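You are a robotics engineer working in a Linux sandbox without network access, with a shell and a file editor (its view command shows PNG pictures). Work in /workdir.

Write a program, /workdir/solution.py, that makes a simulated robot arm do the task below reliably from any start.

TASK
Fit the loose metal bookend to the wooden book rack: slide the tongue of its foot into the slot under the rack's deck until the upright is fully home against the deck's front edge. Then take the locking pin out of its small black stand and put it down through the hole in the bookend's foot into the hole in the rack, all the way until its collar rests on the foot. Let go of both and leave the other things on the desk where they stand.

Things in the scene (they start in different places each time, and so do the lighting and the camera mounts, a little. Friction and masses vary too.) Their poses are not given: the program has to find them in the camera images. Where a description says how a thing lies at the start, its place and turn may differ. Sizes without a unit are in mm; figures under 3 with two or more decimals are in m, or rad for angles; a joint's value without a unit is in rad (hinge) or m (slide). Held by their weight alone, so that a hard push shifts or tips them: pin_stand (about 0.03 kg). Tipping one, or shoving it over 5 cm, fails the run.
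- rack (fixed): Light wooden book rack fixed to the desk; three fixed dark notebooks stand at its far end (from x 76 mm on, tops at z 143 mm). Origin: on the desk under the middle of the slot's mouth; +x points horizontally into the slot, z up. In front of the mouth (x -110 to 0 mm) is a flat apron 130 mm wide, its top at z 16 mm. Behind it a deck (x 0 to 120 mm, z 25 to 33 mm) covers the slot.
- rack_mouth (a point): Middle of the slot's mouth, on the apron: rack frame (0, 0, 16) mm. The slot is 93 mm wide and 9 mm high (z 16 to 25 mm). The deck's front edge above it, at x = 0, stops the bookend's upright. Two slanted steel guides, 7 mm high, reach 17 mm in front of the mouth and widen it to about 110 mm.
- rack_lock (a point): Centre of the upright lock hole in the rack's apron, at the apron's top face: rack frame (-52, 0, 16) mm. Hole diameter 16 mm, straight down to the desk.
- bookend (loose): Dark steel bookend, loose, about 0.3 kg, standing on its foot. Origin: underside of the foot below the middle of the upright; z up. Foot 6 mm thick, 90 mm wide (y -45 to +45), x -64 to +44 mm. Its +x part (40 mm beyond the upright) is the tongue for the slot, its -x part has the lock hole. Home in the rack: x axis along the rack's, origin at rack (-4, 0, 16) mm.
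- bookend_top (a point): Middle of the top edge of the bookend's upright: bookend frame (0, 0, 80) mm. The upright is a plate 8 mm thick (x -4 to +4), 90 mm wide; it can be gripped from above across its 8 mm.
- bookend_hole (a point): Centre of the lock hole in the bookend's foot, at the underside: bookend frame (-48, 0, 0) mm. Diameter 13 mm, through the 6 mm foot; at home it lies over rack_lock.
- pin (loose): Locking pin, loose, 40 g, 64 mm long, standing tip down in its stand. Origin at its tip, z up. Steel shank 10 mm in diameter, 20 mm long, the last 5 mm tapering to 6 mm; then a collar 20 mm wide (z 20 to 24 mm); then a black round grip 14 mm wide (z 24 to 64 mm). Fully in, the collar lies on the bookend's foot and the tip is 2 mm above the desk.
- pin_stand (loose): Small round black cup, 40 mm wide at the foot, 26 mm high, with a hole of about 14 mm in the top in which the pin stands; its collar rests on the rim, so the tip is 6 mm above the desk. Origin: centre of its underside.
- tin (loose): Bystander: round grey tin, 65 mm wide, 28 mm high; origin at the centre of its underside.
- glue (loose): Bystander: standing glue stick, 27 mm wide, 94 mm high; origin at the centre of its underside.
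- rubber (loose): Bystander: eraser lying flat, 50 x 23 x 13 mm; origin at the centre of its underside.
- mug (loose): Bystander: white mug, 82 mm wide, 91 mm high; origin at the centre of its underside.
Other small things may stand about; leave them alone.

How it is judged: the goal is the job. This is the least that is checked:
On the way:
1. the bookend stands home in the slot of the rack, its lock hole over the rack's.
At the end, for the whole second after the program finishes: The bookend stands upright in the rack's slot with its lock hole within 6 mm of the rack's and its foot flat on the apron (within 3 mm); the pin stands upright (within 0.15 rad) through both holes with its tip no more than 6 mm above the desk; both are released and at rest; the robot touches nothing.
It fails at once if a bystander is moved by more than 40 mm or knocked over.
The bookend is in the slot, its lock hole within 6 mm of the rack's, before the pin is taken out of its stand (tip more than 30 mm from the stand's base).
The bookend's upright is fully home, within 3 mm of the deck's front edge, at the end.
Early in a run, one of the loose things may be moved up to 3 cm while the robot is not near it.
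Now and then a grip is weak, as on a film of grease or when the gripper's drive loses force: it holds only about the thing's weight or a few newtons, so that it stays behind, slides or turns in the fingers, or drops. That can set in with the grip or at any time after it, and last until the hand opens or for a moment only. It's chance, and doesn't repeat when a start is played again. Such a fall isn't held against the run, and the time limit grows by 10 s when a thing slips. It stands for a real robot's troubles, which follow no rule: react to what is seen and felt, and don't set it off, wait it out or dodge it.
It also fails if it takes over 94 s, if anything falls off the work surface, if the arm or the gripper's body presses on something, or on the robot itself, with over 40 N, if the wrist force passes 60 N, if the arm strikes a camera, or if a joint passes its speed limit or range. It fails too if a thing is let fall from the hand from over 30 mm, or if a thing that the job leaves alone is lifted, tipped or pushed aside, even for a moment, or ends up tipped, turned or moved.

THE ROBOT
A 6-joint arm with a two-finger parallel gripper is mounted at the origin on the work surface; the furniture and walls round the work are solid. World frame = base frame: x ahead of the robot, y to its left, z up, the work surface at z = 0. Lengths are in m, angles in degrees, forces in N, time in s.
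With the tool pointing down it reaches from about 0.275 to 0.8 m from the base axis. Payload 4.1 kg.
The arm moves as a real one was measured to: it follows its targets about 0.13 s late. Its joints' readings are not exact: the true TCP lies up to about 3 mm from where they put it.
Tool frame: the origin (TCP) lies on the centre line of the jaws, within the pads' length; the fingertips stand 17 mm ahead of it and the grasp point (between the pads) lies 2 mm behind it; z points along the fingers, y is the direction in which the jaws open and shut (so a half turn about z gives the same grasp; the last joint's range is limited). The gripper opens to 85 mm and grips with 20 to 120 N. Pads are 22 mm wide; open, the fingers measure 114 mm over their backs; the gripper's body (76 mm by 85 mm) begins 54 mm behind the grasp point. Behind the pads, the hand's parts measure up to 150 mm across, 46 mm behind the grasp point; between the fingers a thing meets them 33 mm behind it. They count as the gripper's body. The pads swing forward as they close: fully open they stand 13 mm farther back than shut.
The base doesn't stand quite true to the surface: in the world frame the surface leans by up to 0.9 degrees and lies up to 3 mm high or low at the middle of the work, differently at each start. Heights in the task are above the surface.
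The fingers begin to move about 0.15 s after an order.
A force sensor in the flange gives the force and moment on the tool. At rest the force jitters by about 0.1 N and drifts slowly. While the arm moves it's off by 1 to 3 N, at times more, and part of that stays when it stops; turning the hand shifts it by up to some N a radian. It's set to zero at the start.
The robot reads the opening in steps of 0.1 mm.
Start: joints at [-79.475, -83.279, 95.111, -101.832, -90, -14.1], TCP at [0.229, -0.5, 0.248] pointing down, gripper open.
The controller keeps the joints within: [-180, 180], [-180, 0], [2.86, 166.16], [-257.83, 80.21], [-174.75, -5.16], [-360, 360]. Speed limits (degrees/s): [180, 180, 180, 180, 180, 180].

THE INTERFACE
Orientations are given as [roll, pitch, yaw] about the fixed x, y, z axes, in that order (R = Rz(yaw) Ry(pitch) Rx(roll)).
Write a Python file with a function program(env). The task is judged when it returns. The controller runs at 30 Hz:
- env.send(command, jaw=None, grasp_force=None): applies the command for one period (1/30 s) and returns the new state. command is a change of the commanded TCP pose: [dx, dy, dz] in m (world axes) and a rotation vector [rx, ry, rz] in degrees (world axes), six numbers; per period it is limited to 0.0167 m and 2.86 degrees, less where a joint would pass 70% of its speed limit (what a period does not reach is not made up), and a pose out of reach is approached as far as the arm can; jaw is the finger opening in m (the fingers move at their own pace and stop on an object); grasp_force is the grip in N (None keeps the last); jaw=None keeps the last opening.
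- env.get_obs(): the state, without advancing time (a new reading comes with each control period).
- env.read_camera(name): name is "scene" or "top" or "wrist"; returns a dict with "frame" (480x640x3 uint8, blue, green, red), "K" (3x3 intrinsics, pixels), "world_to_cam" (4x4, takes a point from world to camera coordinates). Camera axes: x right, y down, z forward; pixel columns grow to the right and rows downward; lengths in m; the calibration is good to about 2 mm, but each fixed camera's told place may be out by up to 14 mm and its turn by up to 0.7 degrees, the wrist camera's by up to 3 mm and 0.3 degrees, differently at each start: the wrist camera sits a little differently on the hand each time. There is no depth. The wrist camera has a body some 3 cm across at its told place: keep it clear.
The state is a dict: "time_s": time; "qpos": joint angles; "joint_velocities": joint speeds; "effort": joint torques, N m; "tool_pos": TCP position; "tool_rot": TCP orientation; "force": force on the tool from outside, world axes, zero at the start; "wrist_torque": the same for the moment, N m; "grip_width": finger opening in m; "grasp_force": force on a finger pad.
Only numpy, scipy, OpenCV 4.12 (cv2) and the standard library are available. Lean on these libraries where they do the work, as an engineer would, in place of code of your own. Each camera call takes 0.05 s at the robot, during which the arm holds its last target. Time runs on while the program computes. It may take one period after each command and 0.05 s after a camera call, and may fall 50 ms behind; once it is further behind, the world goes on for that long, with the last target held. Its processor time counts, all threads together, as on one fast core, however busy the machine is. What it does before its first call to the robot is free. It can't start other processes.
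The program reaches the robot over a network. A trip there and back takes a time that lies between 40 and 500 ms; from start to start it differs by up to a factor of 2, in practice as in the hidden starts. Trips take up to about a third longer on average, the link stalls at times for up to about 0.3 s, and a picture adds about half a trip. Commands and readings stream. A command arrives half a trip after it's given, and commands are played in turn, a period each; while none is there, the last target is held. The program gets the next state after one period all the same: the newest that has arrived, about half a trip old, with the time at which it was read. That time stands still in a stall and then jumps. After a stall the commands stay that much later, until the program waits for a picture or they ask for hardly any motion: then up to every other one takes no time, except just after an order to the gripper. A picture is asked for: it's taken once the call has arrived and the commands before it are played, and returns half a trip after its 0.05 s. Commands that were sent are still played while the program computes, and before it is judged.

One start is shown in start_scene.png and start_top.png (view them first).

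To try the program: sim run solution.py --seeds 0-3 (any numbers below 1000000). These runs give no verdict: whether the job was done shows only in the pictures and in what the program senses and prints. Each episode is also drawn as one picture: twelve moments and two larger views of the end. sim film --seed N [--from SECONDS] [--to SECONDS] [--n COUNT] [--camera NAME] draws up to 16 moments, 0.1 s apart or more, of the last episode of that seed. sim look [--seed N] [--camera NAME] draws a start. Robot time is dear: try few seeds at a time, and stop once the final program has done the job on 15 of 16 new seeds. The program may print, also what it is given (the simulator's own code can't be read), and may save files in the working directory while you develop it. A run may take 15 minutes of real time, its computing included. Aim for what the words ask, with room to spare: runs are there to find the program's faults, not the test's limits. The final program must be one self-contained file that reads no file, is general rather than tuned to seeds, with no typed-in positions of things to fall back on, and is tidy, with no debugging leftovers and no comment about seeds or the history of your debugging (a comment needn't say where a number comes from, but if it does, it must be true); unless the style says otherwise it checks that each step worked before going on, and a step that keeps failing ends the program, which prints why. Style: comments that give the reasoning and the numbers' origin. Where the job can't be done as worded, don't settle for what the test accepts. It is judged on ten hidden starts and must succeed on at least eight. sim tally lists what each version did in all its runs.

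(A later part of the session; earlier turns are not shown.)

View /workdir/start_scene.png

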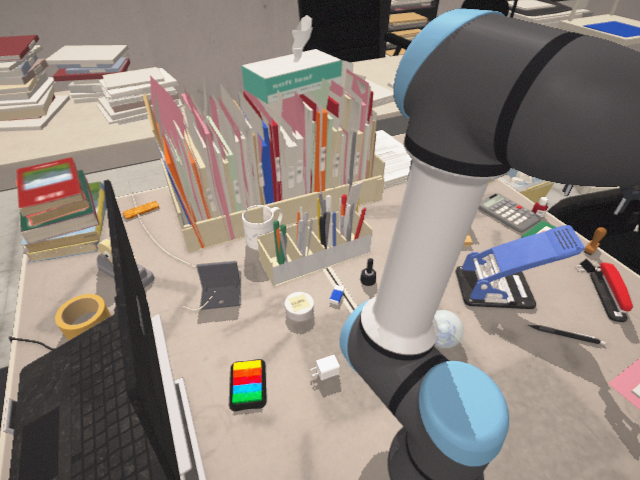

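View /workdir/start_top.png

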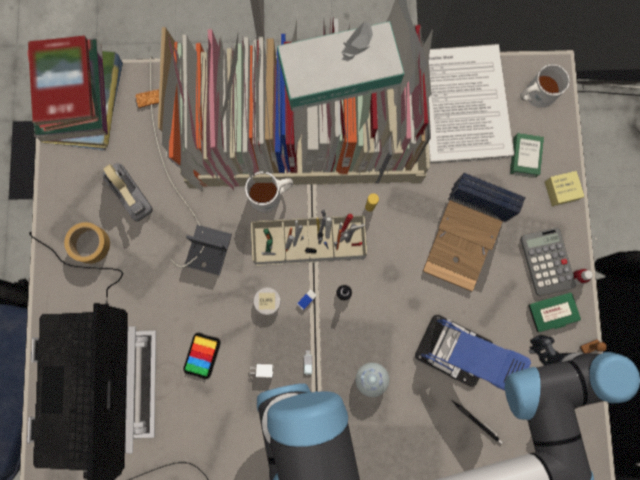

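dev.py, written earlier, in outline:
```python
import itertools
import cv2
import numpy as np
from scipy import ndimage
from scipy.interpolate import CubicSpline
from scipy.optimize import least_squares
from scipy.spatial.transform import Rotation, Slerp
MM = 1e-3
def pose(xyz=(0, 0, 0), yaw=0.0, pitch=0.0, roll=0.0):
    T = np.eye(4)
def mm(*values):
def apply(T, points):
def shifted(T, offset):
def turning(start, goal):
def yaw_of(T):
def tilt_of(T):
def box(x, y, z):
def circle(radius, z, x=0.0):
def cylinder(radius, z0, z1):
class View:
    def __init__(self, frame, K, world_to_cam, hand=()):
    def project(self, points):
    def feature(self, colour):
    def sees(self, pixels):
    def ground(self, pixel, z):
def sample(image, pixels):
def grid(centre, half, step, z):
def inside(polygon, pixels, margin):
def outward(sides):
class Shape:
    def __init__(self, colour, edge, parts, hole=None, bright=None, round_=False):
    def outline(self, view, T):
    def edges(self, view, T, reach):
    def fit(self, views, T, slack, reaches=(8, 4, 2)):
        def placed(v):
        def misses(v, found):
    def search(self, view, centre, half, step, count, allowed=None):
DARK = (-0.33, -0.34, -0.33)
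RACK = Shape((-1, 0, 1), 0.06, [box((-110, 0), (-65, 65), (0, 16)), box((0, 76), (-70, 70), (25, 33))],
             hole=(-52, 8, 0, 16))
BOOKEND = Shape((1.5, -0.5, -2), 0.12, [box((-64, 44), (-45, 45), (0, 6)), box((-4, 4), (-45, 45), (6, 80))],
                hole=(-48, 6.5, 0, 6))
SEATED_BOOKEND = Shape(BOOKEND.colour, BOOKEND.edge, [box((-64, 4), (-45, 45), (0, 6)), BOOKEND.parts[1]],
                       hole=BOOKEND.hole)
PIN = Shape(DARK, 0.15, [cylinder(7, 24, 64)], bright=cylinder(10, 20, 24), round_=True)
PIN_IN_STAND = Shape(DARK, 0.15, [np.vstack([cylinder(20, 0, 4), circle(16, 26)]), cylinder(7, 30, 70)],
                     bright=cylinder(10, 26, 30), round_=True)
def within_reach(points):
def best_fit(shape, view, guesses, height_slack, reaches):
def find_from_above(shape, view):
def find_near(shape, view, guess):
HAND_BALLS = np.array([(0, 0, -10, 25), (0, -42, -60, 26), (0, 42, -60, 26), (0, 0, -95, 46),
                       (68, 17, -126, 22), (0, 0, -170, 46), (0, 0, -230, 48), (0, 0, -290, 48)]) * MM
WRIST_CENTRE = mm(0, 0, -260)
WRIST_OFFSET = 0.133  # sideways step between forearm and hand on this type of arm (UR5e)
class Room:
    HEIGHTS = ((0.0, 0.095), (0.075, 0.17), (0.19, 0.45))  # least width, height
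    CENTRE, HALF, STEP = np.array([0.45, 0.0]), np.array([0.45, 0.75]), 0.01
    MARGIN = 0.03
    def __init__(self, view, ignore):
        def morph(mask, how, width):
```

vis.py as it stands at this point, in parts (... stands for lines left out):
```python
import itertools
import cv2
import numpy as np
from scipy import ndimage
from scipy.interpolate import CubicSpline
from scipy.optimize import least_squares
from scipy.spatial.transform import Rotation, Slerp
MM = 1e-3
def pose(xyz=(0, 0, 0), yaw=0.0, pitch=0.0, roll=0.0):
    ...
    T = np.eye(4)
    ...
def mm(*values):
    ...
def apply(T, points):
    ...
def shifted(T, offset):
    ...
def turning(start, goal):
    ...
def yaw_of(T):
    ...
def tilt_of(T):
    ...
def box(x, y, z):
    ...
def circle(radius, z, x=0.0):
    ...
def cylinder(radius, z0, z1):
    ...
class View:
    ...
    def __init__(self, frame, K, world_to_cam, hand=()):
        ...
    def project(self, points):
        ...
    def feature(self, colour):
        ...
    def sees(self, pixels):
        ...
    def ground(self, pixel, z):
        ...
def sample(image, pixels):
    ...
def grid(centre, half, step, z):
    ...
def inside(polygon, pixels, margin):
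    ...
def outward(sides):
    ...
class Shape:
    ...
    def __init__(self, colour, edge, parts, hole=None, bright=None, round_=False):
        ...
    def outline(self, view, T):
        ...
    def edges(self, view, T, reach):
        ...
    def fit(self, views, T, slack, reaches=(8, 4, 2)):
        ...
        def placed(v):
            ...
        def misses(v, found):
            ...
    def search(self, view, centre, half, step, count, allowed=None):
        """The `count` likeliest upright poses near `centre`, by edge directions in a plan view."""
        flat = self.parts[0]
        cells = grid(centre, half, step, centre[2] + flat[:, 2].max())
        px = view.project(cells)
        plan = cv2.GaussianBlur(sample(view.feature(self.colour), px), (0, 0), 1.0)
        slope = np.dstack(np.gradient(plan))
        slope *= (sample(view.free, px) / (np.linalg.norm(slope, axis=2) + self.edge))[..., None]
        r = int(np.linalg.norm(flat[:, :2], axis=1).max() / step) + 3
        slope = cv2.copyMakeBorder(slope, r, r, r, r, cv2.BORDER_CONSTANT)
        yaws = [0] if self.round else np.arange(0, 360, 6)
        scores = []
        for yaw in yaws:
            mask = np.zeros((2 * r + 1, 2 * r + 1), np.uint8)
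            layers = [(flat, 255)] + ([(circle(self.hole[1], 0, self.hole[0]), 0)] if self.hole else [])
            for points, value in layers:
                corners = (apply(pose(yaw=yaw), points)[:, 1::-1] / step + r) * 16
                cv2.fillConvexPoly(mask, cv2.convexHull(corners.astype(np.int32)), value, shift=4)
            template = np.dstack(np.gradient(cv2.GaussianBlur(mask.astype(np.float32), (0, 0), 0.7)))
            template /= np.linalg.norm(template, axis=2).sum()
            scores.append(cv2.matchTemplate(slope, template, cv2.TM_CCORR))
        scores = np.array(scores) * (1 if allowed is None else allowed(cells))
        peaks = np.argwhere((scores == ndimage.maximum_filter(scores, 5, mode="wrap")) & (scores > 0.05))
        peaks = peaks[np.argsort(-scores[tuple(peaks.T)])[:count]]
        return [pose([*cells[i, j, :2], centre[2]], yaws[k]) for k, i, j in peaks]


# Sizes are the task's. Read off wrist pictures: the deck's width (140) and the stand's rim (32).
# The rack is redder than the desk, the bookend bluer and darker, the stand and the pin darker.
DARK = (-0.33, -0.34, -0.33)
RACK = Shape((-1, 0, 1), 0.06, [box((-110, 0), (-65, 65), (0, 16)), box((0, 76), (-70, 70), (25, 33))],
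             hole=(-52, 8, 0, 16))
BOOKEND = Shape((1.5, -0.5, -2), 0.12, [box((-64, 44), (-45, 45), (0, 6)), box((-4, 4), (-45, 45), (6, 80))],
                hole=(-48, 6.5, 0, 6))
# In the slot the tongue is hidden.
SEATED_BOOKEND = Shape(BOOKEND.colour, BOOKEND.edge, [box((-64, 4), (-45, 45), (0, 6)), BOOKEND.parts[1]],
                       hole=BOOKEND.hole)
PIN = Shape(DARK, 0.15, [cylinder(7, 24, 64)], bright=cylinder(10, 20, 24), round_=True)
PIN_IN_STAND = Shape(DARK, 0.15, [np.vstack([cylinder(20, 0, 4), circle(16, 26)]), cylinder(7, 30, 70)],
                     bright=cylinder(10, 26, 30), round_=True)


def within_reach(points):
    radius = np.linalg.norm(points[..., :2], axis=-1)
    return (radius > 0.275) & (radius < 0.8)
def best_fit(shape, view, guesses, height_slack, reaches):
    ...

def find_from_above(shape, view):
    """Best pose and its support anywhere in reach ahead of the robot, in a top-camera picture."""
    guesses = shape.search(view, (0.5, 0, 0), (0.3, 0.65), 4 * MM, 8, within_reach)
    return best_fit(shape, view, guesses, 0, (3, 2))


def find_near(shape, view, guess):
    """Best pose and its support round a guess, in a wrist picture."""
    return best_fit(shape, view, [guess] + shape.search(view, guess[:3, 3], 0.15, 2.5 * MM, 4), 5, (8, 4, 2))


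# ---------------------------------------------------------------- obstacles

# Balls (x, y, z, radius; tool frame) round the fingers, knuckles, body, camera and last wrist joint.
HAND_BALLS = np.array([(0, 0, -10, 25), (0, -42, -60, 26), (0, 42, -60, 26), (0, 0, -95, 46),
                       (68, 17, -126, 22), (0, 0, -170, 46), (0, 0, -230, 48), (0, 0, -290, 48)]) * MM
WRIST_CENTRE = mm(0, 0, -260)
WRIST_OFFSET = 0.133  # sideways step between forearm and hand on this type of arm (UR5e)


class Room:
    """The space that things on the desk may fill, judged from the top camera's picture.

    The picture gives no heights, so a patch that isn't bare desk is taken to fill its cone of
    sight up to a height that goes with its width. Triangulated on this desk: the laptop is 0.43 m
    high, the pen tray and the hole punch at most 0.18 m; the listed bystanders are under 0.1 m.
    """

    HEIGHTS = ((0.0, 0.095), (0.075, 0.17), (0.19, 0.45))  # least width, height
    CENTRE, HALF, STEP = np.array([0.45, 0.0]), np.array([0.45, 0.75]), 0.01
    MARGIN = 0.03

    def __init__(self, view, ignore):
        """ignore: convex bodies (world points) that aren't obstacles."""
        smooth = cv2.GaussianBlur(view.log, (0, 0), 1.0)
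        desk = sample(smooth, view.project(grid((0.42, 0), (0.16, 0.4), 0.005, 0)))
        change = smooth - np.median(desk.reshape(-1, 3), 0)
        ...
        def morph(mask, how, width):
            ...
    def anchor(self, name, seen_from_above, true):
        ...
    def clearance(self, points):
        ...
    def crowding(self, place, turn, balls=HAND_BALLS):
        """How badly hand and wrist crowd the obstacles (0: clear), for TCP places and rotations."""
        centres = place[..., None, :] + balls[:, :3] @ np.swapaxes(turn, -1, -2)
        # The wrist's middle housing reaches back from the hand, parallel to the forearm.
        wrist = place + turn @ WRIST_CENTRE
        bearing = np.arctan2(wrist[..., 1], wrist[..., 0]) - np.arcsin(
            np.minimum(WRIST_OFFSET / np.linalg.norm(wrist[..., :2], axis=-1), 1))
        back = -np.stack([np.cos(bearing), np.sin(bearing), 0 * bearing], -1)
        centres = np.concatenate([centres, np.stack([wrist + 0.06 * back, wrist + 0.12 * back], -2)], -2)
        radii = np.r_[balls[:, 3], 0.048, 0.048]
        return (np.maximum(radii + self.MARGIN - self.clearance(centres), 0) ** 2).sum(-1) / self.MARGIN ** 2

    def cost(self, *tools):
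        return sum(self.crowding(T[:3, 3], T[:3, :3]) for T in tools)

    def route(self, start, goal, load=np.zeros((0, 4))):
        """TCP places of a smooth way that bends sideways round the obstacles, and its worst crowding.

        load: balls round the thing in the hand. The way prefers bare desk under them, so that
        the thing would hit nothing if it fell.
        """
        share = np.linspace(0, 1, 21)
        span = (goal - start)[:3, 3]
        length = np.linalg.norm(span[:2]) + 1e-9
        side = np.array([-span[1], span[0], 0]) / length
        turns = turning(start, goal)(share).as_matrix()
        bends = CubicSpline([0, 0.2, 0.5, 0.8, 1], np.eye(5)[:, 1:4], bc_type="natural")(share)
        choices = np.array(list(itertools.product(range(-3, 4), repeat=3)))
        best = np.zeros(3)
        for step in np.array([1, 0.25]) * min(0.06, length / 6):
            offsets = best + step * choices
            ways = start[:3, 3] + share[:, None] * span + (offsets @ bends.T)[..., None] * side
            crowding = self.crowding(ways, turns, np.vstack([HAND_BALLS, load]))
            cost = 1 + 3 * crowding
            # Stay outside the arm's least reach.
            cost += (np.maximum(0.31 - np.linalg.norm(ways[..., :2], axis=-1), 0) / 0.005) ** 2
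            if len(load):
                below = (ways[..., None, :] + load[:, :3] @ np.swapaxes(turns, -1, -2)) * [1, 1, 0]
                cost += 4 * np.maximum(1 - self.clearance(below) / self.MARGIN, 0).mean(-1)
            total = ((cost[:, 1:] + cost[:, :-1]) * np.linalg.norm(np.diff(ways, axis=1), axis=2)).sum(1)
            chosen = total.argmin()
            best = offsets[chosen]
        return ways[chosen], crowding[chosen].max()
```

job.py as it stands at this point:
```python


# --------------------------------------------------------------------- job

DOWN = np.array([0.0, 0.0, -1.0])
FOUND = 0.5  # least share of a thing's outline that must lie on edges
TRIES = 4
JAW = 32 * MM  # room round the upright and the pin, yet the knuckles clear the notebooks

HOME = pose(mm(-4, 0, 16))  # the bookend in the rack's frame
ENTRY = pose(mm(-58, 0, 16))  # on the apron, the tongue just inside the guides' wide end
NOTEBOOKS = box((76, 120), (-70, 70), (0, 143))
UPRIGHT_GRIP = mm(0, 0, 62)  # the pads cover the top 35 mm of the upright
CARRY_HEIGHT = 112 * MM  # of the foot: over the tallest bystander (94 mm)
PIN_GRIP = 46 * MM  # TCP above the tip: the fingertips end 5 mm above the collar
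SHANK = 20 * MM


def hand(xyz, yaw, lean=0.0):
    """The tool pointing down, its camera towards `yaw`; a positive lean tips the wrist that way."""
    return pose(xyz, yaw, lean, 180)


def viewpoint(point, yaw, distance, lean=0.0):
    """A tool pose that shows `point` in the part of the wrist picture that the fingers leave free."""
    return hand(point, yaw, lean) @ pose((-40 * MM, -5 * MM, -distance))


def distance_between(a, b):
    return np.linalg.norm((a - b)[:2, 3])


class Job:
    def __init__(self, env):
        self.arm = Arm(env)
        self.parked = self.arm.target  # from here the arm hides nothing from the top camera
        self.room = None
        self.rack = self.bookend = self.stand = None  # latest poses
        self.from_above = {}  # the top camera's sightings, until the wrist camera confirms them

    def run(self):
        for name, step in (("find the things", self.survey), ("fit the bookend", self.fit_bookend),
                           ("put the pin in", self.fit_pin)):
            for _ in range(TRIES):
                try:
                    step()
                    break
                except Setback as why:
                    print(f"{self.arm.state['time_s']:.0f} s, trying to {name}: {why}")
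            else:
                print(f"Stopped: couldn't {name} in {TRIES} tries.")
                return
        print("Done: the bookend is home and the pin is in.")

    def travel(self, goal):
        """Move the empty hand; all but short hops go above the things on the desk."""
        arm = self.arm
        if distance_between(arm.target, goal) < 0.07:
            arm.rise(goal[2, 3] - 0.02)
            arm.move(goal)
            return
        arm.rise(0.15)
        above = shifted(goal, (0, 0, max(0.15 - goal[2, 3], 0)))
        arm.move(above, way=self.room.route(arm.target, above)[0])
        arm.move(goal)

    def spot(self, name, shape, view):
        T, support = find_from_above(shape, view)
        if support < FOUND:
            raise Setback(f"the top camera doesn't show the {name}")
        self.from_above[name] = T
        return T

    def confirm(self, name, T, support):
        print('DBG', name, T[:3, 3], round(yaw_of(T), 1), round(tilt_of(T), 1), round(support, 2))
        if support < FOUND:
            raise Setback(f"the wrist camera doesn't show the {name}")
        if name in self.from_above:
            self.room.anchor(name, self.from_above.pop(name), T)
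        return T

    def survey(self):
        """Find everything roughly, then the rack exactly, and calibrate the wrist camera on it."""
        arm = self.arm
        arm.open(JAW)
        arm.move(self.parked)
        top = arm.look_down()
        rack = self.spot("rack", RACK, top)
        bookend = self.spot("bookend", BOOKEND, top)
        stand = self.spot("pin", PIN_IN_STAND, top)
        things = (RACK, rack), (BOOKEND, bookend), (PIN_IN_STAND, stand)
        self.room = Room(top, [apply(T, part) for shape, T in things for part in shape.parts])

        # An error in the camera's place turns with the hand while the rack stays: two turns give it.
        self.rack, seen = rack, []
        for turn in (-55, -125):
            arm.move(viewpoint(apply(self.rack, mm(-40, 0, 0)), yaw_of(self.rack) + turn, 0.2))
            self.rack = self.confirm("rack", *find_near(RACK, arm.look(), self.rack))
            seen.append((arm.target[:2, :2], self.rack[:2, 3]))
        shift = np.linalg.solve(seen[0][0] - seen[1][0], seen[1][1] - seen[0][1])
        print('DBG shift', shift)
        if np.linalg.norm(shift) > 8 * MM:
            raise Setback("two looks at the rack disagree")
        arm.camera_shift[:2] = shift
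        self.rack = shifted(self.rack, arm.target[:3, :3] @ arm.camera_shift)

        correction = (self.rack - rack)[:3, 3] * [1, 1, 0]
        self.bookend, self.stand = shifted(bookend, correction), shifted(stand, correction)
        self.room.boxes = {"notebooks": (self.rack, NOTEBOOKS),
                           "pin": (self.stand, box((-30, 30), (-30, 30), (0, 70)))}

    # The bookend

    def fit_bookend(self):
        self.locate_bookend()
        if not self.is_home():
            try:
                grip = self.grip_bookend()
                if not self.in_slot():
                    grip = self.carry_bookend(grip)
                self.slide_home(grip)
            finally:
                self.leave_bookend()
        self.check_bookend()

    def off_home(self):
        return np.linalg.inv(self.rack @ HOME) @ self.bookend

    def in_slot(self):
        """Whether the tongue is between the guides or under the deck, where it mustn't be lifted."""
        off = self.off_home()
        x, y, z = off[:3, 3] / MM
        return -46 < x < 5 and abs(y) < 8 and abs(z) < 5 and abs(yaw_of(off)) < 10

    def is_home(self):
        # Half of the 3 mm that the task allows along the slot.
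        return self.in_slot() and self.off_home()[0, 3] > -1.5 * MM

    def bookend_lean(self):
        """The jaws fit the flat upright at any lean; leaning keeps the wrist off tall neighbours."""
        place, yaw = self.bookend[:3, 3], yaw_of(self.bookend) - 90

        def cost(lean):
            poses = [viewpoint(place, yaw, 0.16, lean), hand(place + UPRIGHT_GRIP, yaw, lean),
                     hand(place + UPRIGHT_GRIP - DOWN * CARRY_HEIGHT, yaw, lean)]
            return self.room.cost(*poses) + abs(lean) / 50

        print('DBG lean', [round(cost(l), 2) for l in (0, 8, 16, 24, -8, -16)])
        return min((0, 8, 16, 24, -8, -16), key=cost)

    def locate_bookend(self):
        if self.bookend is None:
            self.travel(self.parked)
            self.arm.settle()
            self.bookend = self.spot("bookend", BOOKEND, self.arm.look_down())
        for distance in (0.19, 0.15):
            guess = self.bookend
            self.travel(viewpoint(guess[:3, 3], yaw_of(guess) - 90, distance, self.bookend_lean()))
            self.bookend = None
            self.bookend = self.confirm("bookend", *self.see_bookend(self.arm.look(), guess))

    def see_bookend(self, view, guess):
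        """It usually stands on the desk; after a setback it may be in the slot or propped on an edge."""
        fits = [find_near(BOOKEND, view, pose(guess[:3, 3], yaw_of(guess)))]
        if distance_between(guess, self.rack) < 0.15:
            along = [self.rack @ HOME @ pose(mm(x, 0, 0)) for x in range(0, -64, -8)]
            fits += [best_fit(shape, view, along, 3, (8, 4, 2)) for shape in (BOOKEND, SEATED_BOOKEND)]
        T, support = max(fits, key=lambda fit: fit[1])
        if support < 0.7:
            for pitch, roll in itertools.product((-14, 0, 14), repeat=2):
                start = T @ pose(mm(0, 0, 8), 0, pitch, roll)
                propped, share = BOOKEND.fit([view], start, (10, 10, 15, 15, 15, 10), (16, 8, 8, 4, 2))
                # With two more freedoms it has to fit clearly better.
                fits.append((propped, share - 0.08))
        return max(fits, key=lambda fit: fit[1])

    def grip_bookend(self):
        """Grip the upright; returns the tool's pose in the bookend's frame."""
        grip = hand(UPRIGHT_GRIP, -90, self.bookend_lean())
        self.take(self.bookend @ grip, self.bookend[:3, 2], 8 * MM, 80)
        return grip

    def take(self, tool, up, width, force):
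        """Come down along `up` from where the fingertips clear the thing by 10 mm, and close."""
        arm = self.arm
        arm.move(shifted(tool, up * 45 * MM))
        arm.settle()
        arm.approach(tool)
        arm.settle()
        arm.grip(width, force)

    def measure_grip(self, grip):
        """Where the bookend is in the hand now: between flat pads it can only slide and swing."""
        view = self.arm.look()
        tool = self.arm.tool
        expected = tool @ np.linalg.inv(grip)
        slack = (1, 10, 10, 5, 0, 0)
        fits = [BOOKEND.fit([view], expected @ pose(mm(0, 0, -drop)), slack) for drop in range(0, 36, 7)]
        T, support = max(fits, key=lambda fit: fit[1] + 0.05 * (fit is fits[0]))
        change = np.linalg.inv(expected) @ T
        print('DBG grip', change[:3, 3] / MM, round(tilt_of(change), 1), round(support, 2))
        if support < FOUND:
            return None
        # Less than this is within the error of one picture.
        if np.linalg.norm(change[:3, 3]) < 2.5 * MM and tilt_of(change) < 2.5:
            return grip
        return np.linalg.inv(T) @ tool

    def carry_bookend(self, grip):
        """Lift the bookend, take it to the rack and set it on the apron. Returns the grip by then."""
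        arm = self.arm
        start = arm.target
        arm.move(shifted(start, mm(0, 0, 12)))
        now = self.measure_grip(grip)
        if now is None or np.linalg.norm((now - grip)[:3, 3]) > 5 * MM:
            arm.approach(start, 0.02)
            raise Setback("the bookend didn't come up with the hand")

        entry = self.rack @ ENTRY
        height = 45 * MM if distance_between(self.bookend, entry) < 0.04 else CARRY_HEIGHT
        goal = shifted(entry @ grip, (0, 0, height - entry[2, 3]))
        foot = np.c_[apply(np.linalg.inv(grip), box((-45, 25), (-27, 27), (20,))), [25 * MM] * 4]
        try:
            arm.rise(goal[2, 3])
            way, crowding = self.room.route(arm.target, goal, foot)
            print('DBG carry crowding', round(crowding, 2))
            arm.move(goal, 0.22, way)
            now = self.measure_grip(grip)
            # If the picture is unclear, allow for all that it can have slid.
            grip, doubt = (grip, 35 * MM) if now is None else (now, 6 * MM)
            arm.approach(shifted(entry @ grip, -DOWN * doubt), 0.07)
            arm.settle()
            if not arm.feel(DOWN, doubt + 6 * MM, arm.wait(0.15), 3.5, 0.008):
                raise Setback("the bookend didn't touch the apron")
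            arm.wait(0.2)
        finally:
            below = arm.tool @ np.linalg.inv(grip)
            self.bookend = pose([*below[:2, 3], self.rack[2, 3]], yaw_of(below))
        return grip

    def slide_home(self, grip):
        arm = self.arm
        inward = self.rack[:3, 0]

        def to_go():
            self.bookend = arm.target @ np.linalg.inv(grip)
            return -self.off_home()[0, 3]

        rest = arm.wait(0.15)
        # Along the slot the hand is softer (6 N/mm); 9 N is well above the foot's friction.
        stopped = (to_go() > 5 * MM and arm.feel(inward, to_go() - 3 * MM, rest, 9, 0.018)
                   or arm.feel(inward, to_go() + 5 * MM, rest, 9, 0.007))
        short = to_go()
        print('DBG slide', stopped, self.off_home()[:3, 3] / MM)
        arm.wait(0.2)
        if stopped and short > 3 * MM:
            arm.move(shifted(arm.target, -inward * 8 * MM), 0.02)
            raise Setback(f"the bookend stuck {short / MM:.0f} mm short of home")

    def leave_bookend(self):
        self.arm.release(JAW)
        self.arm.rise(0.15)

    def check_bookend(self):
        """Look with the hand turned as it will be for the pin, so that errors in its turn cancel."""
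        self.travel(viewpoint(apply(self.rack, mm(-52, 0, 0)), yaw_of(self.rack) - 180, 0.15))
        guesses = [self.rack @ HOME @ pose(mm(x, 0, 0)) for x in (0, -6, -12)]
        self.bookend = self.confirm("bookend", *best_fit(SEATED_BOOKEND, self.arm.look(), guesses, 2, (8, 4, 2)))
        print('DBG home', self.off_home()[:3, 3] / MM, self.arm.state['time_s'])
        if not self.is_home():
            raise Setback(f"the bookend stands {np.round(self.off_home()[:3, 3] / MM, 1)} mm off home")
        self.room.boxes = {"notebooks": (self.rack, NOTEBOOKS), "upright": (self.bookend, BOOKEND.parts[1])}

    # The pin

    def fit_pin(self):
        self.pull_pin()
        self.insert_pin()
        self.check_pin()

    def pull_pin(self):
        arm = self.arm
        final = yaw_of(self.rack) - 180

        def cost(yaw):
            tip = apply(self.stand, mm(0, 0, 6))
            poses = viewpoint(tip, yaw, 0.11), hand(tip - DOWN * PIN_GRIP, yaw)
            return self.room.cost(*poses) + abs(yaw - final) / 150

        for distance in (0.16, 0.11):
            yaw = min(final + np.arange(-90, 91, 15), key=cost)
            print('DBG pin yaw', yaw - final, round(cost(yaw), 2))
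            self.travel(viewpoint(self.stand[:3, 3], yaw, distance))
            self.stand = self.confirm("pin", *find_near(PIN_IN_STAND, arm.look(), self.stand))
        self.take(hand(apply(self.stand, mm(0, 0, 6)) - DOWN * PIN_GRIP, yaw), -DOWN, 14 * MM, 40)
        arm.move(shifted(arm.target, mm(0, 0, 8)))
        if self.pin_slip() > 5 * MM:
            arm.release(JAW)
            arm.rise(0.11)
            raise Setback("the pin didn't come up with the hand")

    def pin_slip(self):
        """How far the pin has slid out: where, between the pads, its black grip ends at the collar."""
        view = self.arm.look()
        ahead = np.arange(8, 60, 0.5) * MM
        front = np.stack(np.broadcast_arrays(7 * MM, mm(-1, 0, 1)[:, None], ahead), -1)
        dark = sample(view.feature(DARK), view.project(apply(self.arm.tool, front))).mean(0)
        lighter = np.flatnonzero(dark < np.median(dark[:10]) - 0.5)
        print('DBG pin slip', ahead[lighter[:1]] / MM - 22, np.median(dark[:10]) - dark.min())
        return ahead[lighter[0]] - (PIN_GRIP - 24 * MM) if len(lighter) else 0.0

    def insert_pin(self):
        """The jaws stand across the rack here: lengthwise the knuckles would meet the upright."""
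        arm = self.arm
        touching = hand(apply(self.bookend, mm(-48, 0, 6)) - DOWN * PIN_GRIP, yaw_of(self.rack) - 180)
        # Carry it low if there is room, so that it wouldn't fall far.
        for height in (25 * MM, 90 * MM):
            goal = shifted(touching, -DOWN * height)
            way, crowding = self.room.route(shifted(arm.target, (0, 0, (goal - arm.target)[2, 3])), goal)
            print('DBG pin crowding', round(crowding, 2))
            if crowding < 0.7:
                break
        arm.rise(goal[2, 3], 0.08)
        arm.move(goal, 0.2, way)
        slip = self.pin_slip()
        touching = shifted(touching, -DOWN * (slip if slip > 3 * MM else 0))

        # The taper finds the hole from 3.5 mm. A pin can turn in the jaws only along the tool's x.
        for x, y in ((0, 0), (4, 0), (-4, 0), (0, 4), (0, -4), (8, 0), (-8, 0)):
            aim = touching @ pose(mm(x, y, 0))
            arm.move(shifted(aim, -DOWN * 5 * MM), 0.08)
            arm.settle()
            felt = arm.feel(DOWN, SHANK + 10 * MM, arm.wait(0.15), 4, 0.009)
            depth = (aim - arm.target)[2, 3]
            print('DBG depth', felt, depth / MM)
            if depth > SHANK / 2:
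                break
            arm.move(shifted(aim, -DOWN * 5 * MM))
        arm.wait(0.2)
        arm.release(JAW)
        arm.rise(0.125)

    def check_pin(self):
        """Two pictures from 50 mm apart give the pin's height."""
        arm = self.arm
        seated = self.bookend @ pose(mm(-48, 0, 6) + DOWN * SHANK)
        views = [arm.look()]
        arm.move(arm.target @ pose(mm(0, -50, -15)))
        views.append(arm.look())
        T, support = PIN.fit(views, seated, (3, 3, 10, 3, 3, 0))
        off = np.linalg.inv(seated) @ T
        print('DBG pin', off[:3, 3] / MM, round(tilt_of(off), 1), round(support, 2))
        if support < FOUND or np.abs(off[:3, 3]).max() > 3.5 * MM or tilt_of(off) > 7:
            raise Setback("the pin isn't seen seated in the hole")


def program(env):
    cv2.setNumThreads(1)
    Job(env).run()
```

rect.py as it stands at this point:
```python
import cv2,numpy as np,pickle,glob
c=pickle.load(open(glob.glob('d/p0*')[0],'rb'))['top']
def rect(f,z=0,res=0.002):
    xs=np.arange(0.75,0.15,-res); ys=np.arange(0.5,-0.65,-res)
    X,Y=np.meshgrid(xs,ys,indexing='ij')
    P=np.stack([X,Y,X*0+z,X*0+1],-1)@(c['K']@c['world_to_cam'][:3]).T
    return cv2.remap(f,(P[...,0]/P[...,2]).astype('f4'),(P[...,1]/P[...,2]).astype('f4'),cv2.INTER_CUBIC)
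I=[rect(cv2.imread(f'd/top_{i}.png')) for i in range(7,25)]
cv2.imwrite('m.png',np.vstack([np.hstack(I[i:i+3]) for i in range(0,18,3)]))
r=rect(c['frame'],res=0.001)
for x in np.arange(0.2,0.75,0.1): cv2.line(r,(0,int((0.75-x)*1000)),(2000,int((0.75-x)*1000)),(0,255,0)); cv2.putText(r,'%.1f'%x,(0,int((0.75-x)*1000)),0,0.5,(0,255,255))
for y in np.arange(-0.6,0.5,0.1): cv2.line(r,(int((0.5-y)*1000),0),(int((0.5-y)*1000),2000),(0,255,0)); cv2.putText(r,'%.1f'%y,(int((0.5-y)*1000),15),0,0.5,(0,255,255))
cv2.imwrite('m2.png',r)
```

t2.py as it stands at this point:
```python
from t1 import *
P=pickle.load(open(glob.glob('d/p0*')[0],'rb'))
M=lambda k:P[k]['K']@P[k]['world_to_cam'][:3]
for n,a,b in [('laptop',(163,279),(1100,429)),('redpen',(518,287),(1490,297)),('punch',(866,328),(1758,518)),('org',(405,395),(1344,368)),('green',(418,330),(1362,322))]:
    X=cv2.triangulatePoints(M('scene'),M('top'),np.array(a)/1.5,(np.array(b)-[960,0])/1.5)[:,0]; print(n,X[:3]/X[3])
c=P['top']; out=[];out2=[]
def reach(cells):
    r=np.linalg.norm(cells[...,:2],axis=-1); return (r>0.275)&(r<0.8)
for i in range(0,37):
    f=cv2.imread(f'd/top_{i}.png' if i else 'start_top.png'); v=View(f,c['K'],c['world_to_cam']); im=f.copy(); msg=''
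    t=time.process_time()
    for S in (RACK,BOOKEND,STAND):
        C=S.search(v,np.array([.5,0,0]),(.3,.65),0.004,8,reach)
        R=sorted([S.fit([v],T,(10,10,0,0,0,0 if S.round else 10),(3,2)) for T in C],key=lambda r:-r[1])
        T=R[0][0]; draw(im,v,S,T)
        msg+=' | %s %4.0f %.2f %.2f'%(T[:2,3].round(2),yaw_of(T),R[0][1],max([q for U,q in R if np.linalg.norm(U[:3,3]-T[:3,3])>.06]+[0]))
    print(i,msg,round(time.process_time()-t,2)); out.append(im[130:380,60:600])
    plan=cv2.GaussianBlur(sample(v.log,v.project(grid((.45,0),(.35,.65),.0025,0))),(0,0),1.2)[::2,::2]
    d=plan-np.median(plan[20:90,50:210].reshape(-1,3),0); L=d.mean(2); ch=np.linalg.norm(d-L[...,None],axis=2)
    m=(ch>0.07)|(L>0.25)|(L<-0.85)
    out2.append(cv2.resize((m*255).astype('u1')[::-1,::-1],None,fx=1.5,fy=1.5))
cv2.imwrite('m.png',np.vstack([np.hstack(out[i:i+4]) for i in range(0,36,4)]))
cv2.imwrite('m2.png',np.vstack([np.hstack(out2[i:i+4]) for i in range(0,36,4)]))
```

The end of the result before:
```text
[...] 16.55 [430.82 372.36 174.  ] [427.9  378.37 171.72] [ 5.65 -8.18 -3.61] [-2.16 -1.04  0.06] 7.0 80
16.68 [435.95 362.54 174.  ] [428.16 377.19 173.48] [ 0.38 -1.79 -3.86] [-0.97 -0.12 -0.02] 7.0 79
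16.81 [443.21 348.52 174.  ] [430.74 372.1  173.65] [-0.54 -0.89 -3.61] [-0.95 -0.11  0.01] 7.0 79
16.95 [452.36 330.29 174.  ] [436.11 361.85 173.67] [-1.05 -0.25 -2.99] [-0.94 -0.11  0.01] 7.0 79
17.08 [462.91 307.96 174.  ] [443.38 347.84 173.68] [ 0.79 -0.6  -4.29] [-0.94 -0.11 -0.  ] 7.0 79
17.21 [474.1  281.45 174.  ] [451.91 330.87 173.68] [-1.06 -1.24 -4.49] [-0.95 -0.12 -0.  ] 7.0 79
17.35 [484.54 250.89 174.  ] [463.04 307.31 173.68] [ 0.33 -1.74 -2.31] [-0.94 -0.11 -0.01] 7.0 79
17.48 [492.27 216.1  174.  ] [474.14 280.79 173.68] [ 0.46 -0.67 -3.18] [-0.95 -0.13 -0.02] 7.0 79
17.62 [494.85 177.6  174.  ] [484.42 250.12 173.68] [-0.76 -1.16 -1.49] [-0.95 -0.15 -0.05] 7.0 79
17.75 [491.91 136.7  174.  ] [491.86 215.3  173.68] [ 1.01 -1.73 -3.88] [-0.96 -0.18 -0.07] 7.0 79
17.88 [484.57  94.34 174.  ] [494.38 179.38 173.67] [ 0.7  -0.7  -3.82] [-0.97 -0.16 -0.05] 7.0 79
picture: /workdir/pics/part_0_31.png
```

```bash
cd /workdir; cat > ed.py <<'E'
def edit(f,*pairs):
    s=open(f).read()
    for a,b in pairs:
        if isinstance(a,tuple):
            i=s.index(a[0]); j=s.index(a[1],i); s=s[:i]+b+s[j:]
        else:
            assert s.count(a)==1,(a,s.count(a)); s=s.replace(a,b)
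    open(f,'w').write(s)
E
python3 - <<'E'
from ed import edit
edit('vis.py',("box((-110, 0), (-65, 65)","box((-110, 70), (-65, 65)"),("rim (32)","rim (35)"),
("cylinder(20, 0, 4), circle(16, 26)]), cylinder(7, 30, 70)","circle(20, 0), circle(17.5, 26)]), cylinder(7, 30, 68)"),
("cylinder(7, 24, 64)","cylinder(7, 24, 62)"),
("# The rack is redder","# The pin's top is domed, so its full width is taken to end 2 mm lower.\n# The rack is redder"),
(("        # The wrist's middle","        return (np.maximum(radii"),'''        housings = wrist_housings(place, turn)
        centres = np.concatenate([centres, housings], -2)
        radii = np.r_[balls[:, 3], [HOUSING_RADIUS] * housings.shape[-2]]
'''),
('''arm (UR5e)
''','''arm (UR5e)
HOUSING_RADIUS = 48 * MM


def wrist_housings(place, turn):
    """Centres of balls round the two wrist joints between hand and forearm; the last is the forearm's end."""
    wrist = place + turn @ WRIST_CENTRE
    bearing = np.arctan2(wrist[..., 1], wrist[..., 0]) - np.arcsin(
        np.minimum(WRIST_OFFSET / np.linalg.norm(wrist[..., :2], axis=-1), 1))
    left = np.stack([-np.sin(bearing), np.cos(bearing), 0 * bearing], -1)
    back = np.cross(left, turn[..., 2])
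    back /= np.linalg.norm(back, axis=-1, keepdims=True)
    return np.stack([wrist + 0.06 * back, wrist + 0.12 * back, wrist + 0.1 * back - WRIST_OFFSET * left], -2)
'''),
("    def route(",'''    def way_up(self, start, height, load):
        """The end of a straight lift to `height`, slanted away from whatever stands or hangs near."""
        shifts = np.vstack([np.zeros(3), circle(35, 0)[::2], circle(70, 0)[::2]])
        lifts = shifts + [0, 0, height - start[2, 3]]
        ways = start[:3, 3] + np.linspace(0.1, 1, 10)[:, None] * lifts[:, None]
        cost = self.crowding(ways, start[:3, :3], np.vstack([HAND_BALLS, load])).mean(1)
        return shifted(start, lifts[np.argmin(cost + 5 * np.linalg.norm(shifts, axis=1))])

    def route('''))
edit('job.py',('''            arm.rise(goal[2, 3])
            way,''','''            arm.move(self.room.way_up(arm.target, goal[2, 3], foot), 0.13)
            way,'''),
('''            try:
                grip = self.grip_bookend()''','''            with self.handling():
                grip = self.grip_bookend()'''),
('''            finally:
                self.leave_bookend()
''',''),
(("    def leave_bookend","    def check_bookend"),""),
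("    def spot(",'''    @contextlib.contextmanager
    def handling(self):
        """Let go and draw back afterwards; after a setback, first set down what is still held."""
        arm = self.arm
        try:
            yield
        except Setback:
            if arm.held_width:
                arm.settle()
                arm.feel(DOWN, arm.target[2, 3] - 25 * MM, arm.wait(0.15), 3.5, 0.01)
            raise
        finally:
            arm.release(JAW)
            arm.rise(0.125)

    def spot('''),
('''        self.pull_pin()
        self.insert_pin()
''','''        with self.handling():
            self.pull_pin()
            self.insert_pin()
'''),
('''            arm.release(JAW)
            arm.rise(0.11)
''',''),
('''        arm.wait(0.2)
        arm.release(JAW)
        arm.rise(0.125)
''','''        arm.wait(0.2)
'''),
('''            arm.move(shifted(aim, -DOWN * 5 * MM))
''','''            arm.move(shifted(aim, -DOWN * 5 * MM))
        else:
            raise Setback("the pin doesn't find the hole")
'''),
("min((0, 8, 16, 24, -8, -16)","min((0, 8, 16, 24, 30, -8, -16)"),
('''            self.stand = self.confirm("pin", *find_near(PIN_IN_STAND, arm.look(), self.stand))
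''','''            self.stand[2, 3] = self.desk_height(self.stand)
            self.stand = self.confirm("pin", *find_near(PIN_IN_STAND, arm.look(), self.stand, 0))
'''),
('''            self.room.anchor(name, self.from_above.pop(name), T)
        return T
''','''            self.room.anchor(name, self.from_above.pop(name), T)
            self.desk.setdefault(name, (T[1, 3], T[2, 3]))
        return T

    def desk_height(self, T):
        """The pin is too small to show its distance, but the rack and the bookend have shown the desk's."""
        return np.interp(T[1, 3], *np.array(sorted(self.desk.values())).T)
'''),
('''confirms them
''','''confirms them
        self.desk = {}  # y and z where each thing was first found standing
'''))
edit('vis.py',("def find_near(shape, view, guess):","def find_near(shape, view, guess, height_slack=5):"),
("    return best_fit(shape, view, [guess] + shape.search(view, guess[:3, 3], 0.15, 2.5 * MM, 4), 5, (8, 4, 2))","    guesses = [guess] + shape.search(view, guess[:3, 3], 0.15, 2.5 * MM, 4)\n    return best_fit(shape, view, guesses, height_slack, (8, 4, 2))"))
E
cat vis.py arm.py job.py dbg.py > dev.py
cat > t5.py <<'E'
from dev import *
import pickle,glob
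c=pickle.load(open(glob.glob('d/p0*')[0],'rb'))['top']
for i in range(37):
    v=View(cv2.imread(f'd/top_{i}.png' if i else 'start_top.png'),c['K'],c['world_to_cam'])
    print(i,*['| %s %4.0f %.2f'%(T[:2,3].round(2),yaw_of(T),q) for T,q in (find_from_above(S,v) for S in (RACK,PIN_IN_STAND))])
E
python3 t5.py; sim run dev.py --seeds 31,28,16,12,25,35,2,5 > o.txt; grep -vE "DBG (rack|shift|lean|pin crowding|bookend)|printed|drawn" o.txt
```

```text
seed 31: stopped at 0.00 s: the program stopped with an error, or used up its computing time (0.0 s)
  peaks (forces smoothed over 0.04 s; joint_speed as a share of its limit): {'wrist_N': 0.0, 'joint_speed': 0.0}
    Traceback (most recent call last):
      File "/workdir/dev.py", line 592, in <module>
        class Job:
      File "/workdir/dev.py", line 627, in Job
        @contextlib.contextmanager
         ^^^^^^^^^^
    NameError: name 'contextlib' is not defined. Did you forget to import 'contextlib'?
seed 28: stopped at 0.00 s: the program stopped with an error, or used up its computing time (0.0 s)
  peaks (forces smoothed over 0.04 s; joint_speed as a share of its limit): {'wrist_N': 0.0, 'joint_speed': 0.0}
    Traceback (most recent call last):
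      File "/workdir/dev.py", line 592, in <module>
        class Job:
      File "/workdir/dev.py", line 627, in Job
        @contextlib.contextmanager
         ^^^^^^^^^^
    NameError: name 'contextlib' is not defined. Did you forget to import 'contextlib'?
seed 16: stopped at 0.00 s: the program stopped with an error, or used up its computing time (0.0 s)
  peaks (forces smoothed over 0.04 s; joint_speed as a share of its limit): {'wrist_N': 0.0, 'joint_speed': 0.0}
    Traceback (most recent call last):
      File "/workdir/dev.py", line 592, in <module>
        class Job:
      File "/workdir/dev.py", line 627, in Job
        @contextlib.contextmanager
         ^^^^^^^^^^
    NameError: name 'contextlib' is not defined. Did you forget to import 'contextlib'?
seed 12: stopped at 0.00 s: the program stopped with an error, or used up its computing time (0.0 s)
  peaks (forces smoothed over 0.04 s; joint_speed as a share of its limit): {'wrist_N': 0.0, 'joint_speed': 0.0}
    Traceback (most recent call last):
      File "/workdir/dev.py", line 592, in <module>
        class Job:
      File "/workdir/dev.py", line 627, in Job
        @contextlib.contextmanager
         ^^^^^^^^^^
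    NameError: name 'contextlib' is not defined. Did you forget to import 'contextlib'?
seed 25: stopped at 0.00 s: the program stopped with an error, or used up its computing time (0.0 s)
  peaks (forces smoothed over 0.04 s; joint_speed as a share of its limit): {'wrist_N': 0.0, 'joint_speed': 0.0}
    Traceback (most recent call last):
      File "/workdir/dev.py", line 592, in <module>
        class Job:
      File "/workdir/dev.py", line 627, in Job
        @contextlib.contextmanager
         ^^^^^^^^^^
    NameError: name 'contextlib' is not defined. Did you forget to import 'contextlib'?
seed 35: stopped at 0.00 s: the program stopped with an error, or used up its computing time (0.0 s)
  peaks (forces smoothed over 0.04 s; joint_speed as a share of its limit): {'wrist_N': 0.0, 'joint_speed': 0.0}
    Traceback (most recent call last):
      File "/workdir/dev.py", line 592, in <module>
        class Job:
      File "/workdir/dev.py", line 627, in Job
        @contextlib.contextmanager
         ^^^^^^^^^^
    NameError: name 'contextlib' is not defined. Did you forget to import 'contextlib'?
seed 2: stopped at 0.00 s: the program stopped with an error, or used up its computing time (0.0 s)
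  peaks (forces smoothed over 0.04 s; joint_speed as a share of its limit): {'wrist_N': 0.0, 'joint_speed': 0.0}
    Traceback (most recent call last):
      File "/workdir/dev.py", line 592, in <module>
        class Job:
      File "/workdir/dev.py", line 627, in Job
        @contextlib.contextmanager
         ^^^^^^^^^^
    NameError: name 'contextlib' is not defined. Did you forget to import 'contextlib'?
seed 5: stopped at 0.00 s: the program stopped with an error, or used up its computing time (0.0 s)
  peaks (forces smoothed over 0.04 s; joint_speed as a share of its limit): {'wrist_N': 0.0, 'joint_speed': 0.0}
    Traceback (most recent call last):
      File "/workdir/dev.py", line 592, in <module>
        class Job:
      File "/workdir/dev.py", line 627, in Job
        @contextlib.contextmanager
         ^^^^^^^^^^
    NameError: name 'contextlib' is not defined. Did you forget to import 'contextlib'?
8 run
Traceback (most recent call last):
  File "/workdir/t5.py", line 1, in <module>
    from dev import *
  File "/workdir/dev.py", line 592, in <module>
    class Job:
  File "/workdir/dev.py", line 627, in Job
    @contextlib.contextmanager
     ^^^^^^^^^^
NameError: name 'contextlib' is not defined. Did you forget to import 'contextlib'?
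```

```bash
cd /workdir; sed -i '1i import contextlib' vis.py; cat vis.py arm.py job.py dbg.py > dev.py
python3 t5.py && sim run dev.py --seeds 31,28,16,12,25,35,2,5 > o.txt && grep -vE "DBG (rack|shift|lean|pin crowding|bookend)|printed|drawn" o.txt
```

```text
0 | [ 0.49 -0.38]  -22 0.88 | [ 0.37 -0.09]    0 0.87
1 | [ 0.54 -0.41]   10 0.98 | [ 0.4  -0.12]    0 1.00
2 | [ 0.57 -0.4 ]  -21 0.94 | [ 0.49 -0.24]    0 0.75
3 | [ 0.46 -0.45]   -4 0.99 | [ 0.43 -0.32]    0 0.89
4 | [ 0.49 -0.28]  -22 0.97 | [ 0.35 -0.13]    0 0.91
5 | [ 0.48 -0.4 ]  -14 0.90 | [ 0.36 -0.15]    0 0.95
6 | [ 0.49 -0.38]  -13 0.94 | [ 0.38 -0.13]    0 0.99
7 | [ 0.53 -0.4 ]  -17 1.00 | [ 0.45 -0.22]    0 0.95
8 | [ 0.49 -0.37]    5 0.96 | [ 0.43 -0.22]    0 1.00
9 | [ 0.45 -0.43]    2 0.94 | [ 0.4  -0.29]    0 0.81
10 | [ 0.54 -0.36]  -18 0.83 | [ 0.42 -0.23]    0 0.99
11 | [ 0.5  -0.44]  -25 0.99 | [ 0.38 -0.09]    0 1.00
12 | [ 0.49 -0.3 ]  -21 0.86 | [ 0.39 -0.09]    0 0.95
13 | [ 0.58 -0.39]  -16 1.00 | [ 0.41 -0.19]    0 0.95
14 | [ 0.49 -0.4 ]    8 0.97 | [ 0.36 -0.22]    0 0.99
15 | [ 0.46 -0.4 ]  -24 1.00 | [ 0.37 -0.22]    0 0.97
16 | [ 0.46 -0.4 ]  -12 0.93 | [ 0.49 -0.21]    0 0.85
17 | [ 0.51 -0.44]  -12 1.00 | [ 0.49 -0.25]    0 0.98
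18 | [ 0.56 -0.38]  -21 0.79 | [ 0.42 -0.21]    0 0.73
19 | [ 0.57 -0.37]  -23 0.90 | [ 0.38 -0.15]    0 0.97
20 | [ 0.48 -0.35]   -5 0.95 | [ 0.37 -0.22]    0 0.94
21 | [ 0.47 -0.27]  -25 0.91 | [ 0.37 -0.09]    0 0.96
22 | [ 0.52 -0.41]   -2 0.90 | [ 0.39 -0.14]    0 0.98
23 | [ 0.5 -0.3]  -24 0.91 | [ 0.35 -0.22]    0 0.85
24 | [ 0.48 -0.45]   -7 0.98 | [ 0.48 -0.26]    0 1.00
25 | [ 0.44 -0.41]  -13 0.91 | [ 0.47 -0.31]    0 0.99
26 | [ 0.46 -0.39]    1 0.99 | [ 0.37 -0.12]    0 0.99
27 | [ 0.53 -0.38]  -13 0.72 | [ 0.39 -0.14]    0 0.91
28 | [ 0.47 -0.34]  -24 0.99 | [ 0.45 -0.18]    0 1.00
29 | [ 0.44 -0.43]  -16 0.98 | [ 0.41 -0.2 ]    0 0.90
30 | [ 0.49 -0.38]  -22 0.77 | [ 0.53 -0.24]    0 0.71
31 | [ 0.48 -0.43]   -8 0.88 | [ 0.44 -0.31]    0 0.90
32 | [ 0.5  -0.27]  -15 0.94 | [ 0.37 -0.11]    0 0.99
33 | [ 0.47 -0.31]  -16 1.00 | [ 0.34 -0.19]    0 0.79
34 | [ 0.54 -0.42]   -1 0.99 | [ 0.38 -0.2 ]    0 0.99
35 | [ 0.48 -0.35]    9 0.97 | [ 0.32 -0.25]    0 0.98
36 | [ 0.49 -0.45]  -10 0.99 | [ 0.31 -0.24]    0 0.97
seed 31: ran (48.55 s, 2.47 s of it while the program computed)
  peaks (forces smoothed over 0.04 s; joint_speed as a share of its limit): {'wrist_N': 23.73, 'joint_speed': 0.46}
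    DBG grip [ 0.7425 -0.6817  1.0621] 0.1 0.93
    DBG carry crowding 22.89
    DBG grip [ 0.7732 -0.4807  0.8611] 0.1 0.89
    DBG slide True [-0.7868 -0.     -1.3685]
    DBG home [-0.1551 -1.4605 -1.9269] 31.725
    DBG pin yaw 0.0 0.0
    DBG pin [ 0.4681 -0.33   -0.0011] 0.0 0.0 0.76
    DBG pin yaw 0.0 0.0
    DBG pin [ 0.4681 -0.3303 -0.0011] 0.0 0.0 0.82
    DBG pin slip [-3.] 1.5038548
    DBG pin slip [-3.] 1.5445013
    DBG depth True 18.73687315363983
    DBG pin [1.6512 0.0512 1.2171] 2.6 0.89
    Done: the bookend is home and the pin is in.
    log 76d26 t 47.1833
seed 28: ran (46.43 s, 2.5 s of it while the program computed)
  peaks (forces smoothed over 0.04 s; joint_speed as a share of its limit): {'wrist_N': 32.17, 'joint_speed': 0.42}
    DBG grip [0.4261 0.5808 0.4567] 0.2 1.0
    DBG carry crowding 0.57
    DBG grip [0.4374 0.5625 0.3572] 0.3 0.96
    DBG slide True [-0.8045  0.     -1.3093]
    DBG home [-0.0205 -0.721  -2.4308] 29.925
    DBG pin yaw 15.0 0.46
    DBG pin [ 0.4812 -0.2125  0.0018] 0.0 0.0 0.79
    DBG pin yaw 0.0 0.37
    DBG pin [ 0.4813 -0.2128  0.0018] 0.0 0.0 0.77
    DBG pin slip [-3.] 1.679456
    DBG pin slip [-3.] 1.6645236
    DBG depth True 17.552576479657468
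    DBG pin [ 1.1209 -0.1598  1.3464] 1.6 0.93
    Done: the bookend is home and the pin is in.
    log 3595d t 45.075
seed 16: ran (47.27 s, 2.65 s of it while the program computed)
  peaks (forces smoothed over 0.04 s; joint_speed as a share of its limit): {'wrist_N': 28.25, 'joint_speed': 0.45}
    DBG grip [0.1698 0.1567 0.2917] 0.4 0.98
    DBG carry crowding 5.72
    DBG grip [0.1359 0.3022 0.0968] 0.4 0.9
    DBG slide True [-0.2137  0.     -0.8257]
    DBG home [-0.2908 -0.424  -1.6425] 28.6917
    DBG pin yaw 45.0 0.31
    DBG pin [ 0.5113 -0.2189  0.0055] 0.0 0.0 1.0
    DBG pin yaw 0.0 0.2
    DBG pin [ 0.5108 -0.2192  0.0055] 0.0 0.0 0.93
    DBG pin slip [-1.5] 1.1376245
    DBG pin slip [-1.] 1.1200757
    DBG depth True 18.34523392957557
    DBG pin [ 1.1799 -0.2602  0.8939] 1.4 0.93
    Done: the bookend is home and the pin is in.
    log 9de24 t 45.875
seed 12: ran (46.94 s, 2.54 s of it while the program computed)
  peaks (forces smoothed over 0.04 s; joint_speed as a share of its limit): {'wrist_N': 26.75, 'joint_speed': 0.46}
    DBG grip [ 0.0755 -0.7791  1.2834] 0.2 0.91
    DBG carry crowding 0.31
    DBG grip [ 0.0383 -0.6098  1.2348] 0.1 0.9
    DBG slide True [-1.1918  0.     -2.1902]
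    DBG home [-0.7208 -0.8752 -2.274 ] 29.7083
    DBG pin yaw 0.0 0.0
    DBG pin [ 0.4254 -0.1078  0.0023] 0.0 0.0 0.76
    DBG pin yaw 0.0 0.0
    DBG pin [ 0.4254 -0.1076  0.0023] 0.0 0.0 0.76
    DBG pin slip [-3.] 2.1048636
    DBG pin slip [-3.] 2.0831087
    DBG depth True 18.685567765332408
    DBG pin [ 1.709  -0.0808  0.9137] 2.4 0.92
    Done: the bookend is home and the pin is in.
    log 971af t 45.5333
seed 25: ran (50.2 s, 2.62 s of it while the program computed)
  peaks (forces smoothed over 0.04 s; joint_speed as a share of its limit): {'wrist_N': 22.1, 'joint_speed': 0.57}
    DBG grip [-0.5694  0.3535  0.6105] 0.5 0.94
    DBG carry crowding 8.96
    DBG grip [-0.3139  0.2527 -2.3401] 0.3 0.87
    DBG slide True [0.762  0.     2.2618]
    DBG home [ 0.1303 -0.478  -2.1078] 29.6083
    DBG pin yaw 45.0 0.39
    DBG pin [ 0.4999 -0.335   0.0031] 0.0 0.0 0.9
    DBG pin yaw -45.0 0.38
    DBG pin [ 0.5001 -0.3352  0.0031] 0.0 0.0 0.78
    DBG pin slip [-2.5] 1.6105976
    DBG pin slip [-2.5] 1.7826841
    DBG depth True 16.9110548808084
    DBG pin [ 0.3946 -0.0238  2.1217] 0.6 0.85
    Done: the bookend is home and the pin is in.
    log 66cbd t 48.8083
seed 35: ran (43.29 s, 2.48 s of it while the program computed)
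  peaks (forces smoothed over 0.04 s; joint_speed as a share of its limit): {'wrist_N': 14.66, 'joint_speed': 0.44}
    DBG grip [-0.3079  0.3003  0.6057] 0.5 0.95
    DBG carry crowding 2.11
    DBG grip [-0.2793  0.5474  0.0175] 0.8 0.92
    DBG slide True [-0.232   0.     -1.1823]
    DBG home [-0.3244 -0.267  -1.951 ] 27.8833
    DBG pin yaw 0.0 0.63
    DBG pin [ 0.3569 -0.2709 -0.0028] 0.0 0.0 0.8
    DBG pin yaw 0.0 0.64
    DBG pin [ 0.357  -0.2707 -0.0028] 0.0 0.0 0.82
    DBG pin slip [-3.] 1.628114
    DBG pin slip [-3.] 1.6459975
    DBG depth True 18.048848945837637
    DBG pin [1.4668 0.2293 1.5732] 2.0 0.89
    Done: the bookend is home and the pin is in.
    log f8a59 t 41.9583
seed 2: stopped at 10.59 s: the arm or the gripper's body pressed on something with over 40 N (gripper body on file_row_c0) (10.59 s, 2.09 s of it while the program computed)
  peaks (forces smoothed over 0.04 s; joint_speed as a share of its limit): {'wrist_N': 41.98, 'joint_speed': 0.43}
seed 5: ran (48.62 s, 2.52 s of it while the program computed)
  peaks (forces smoothed over 0.04 s; joint_speed as a share of its limit): {'wrist_N': 26.41, 'joint_speed': 0.44}
    DBG grip [0.1474 0.2212 0.445 ] 1.0 0.99
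    DBG carry crowding 1.54
    DBG grip [0.0875 0.3673 0.1815] 1.0 0.97
    DBG slide True [-0.1988  0.     -1.3515]
    DBG home [-0.171  -0.8197 -2.9946] 30.625
    DBG pin yaw -30.0 0.24
    DBG pin [ 0.3942 -0.1679 -0.0034] 0.0 0.0 0.98
    DBG pin yaw 0.0 0.11
    DBG pin [ 0.3946 -0.1679 -0.0034] 0.0 0.0 0.83
    DBG pin slip [-2.] 1.9338005
    DBG pin slip [-2.] 1.9124084
    DBG depth True 16.70705003453958
    DBG pin [ 1.3526 -0.159   1.912 ] 1.9 0.94
    Done: the bookend is home and the pin is in.
    log 689a1 t 47.2
8 run
```

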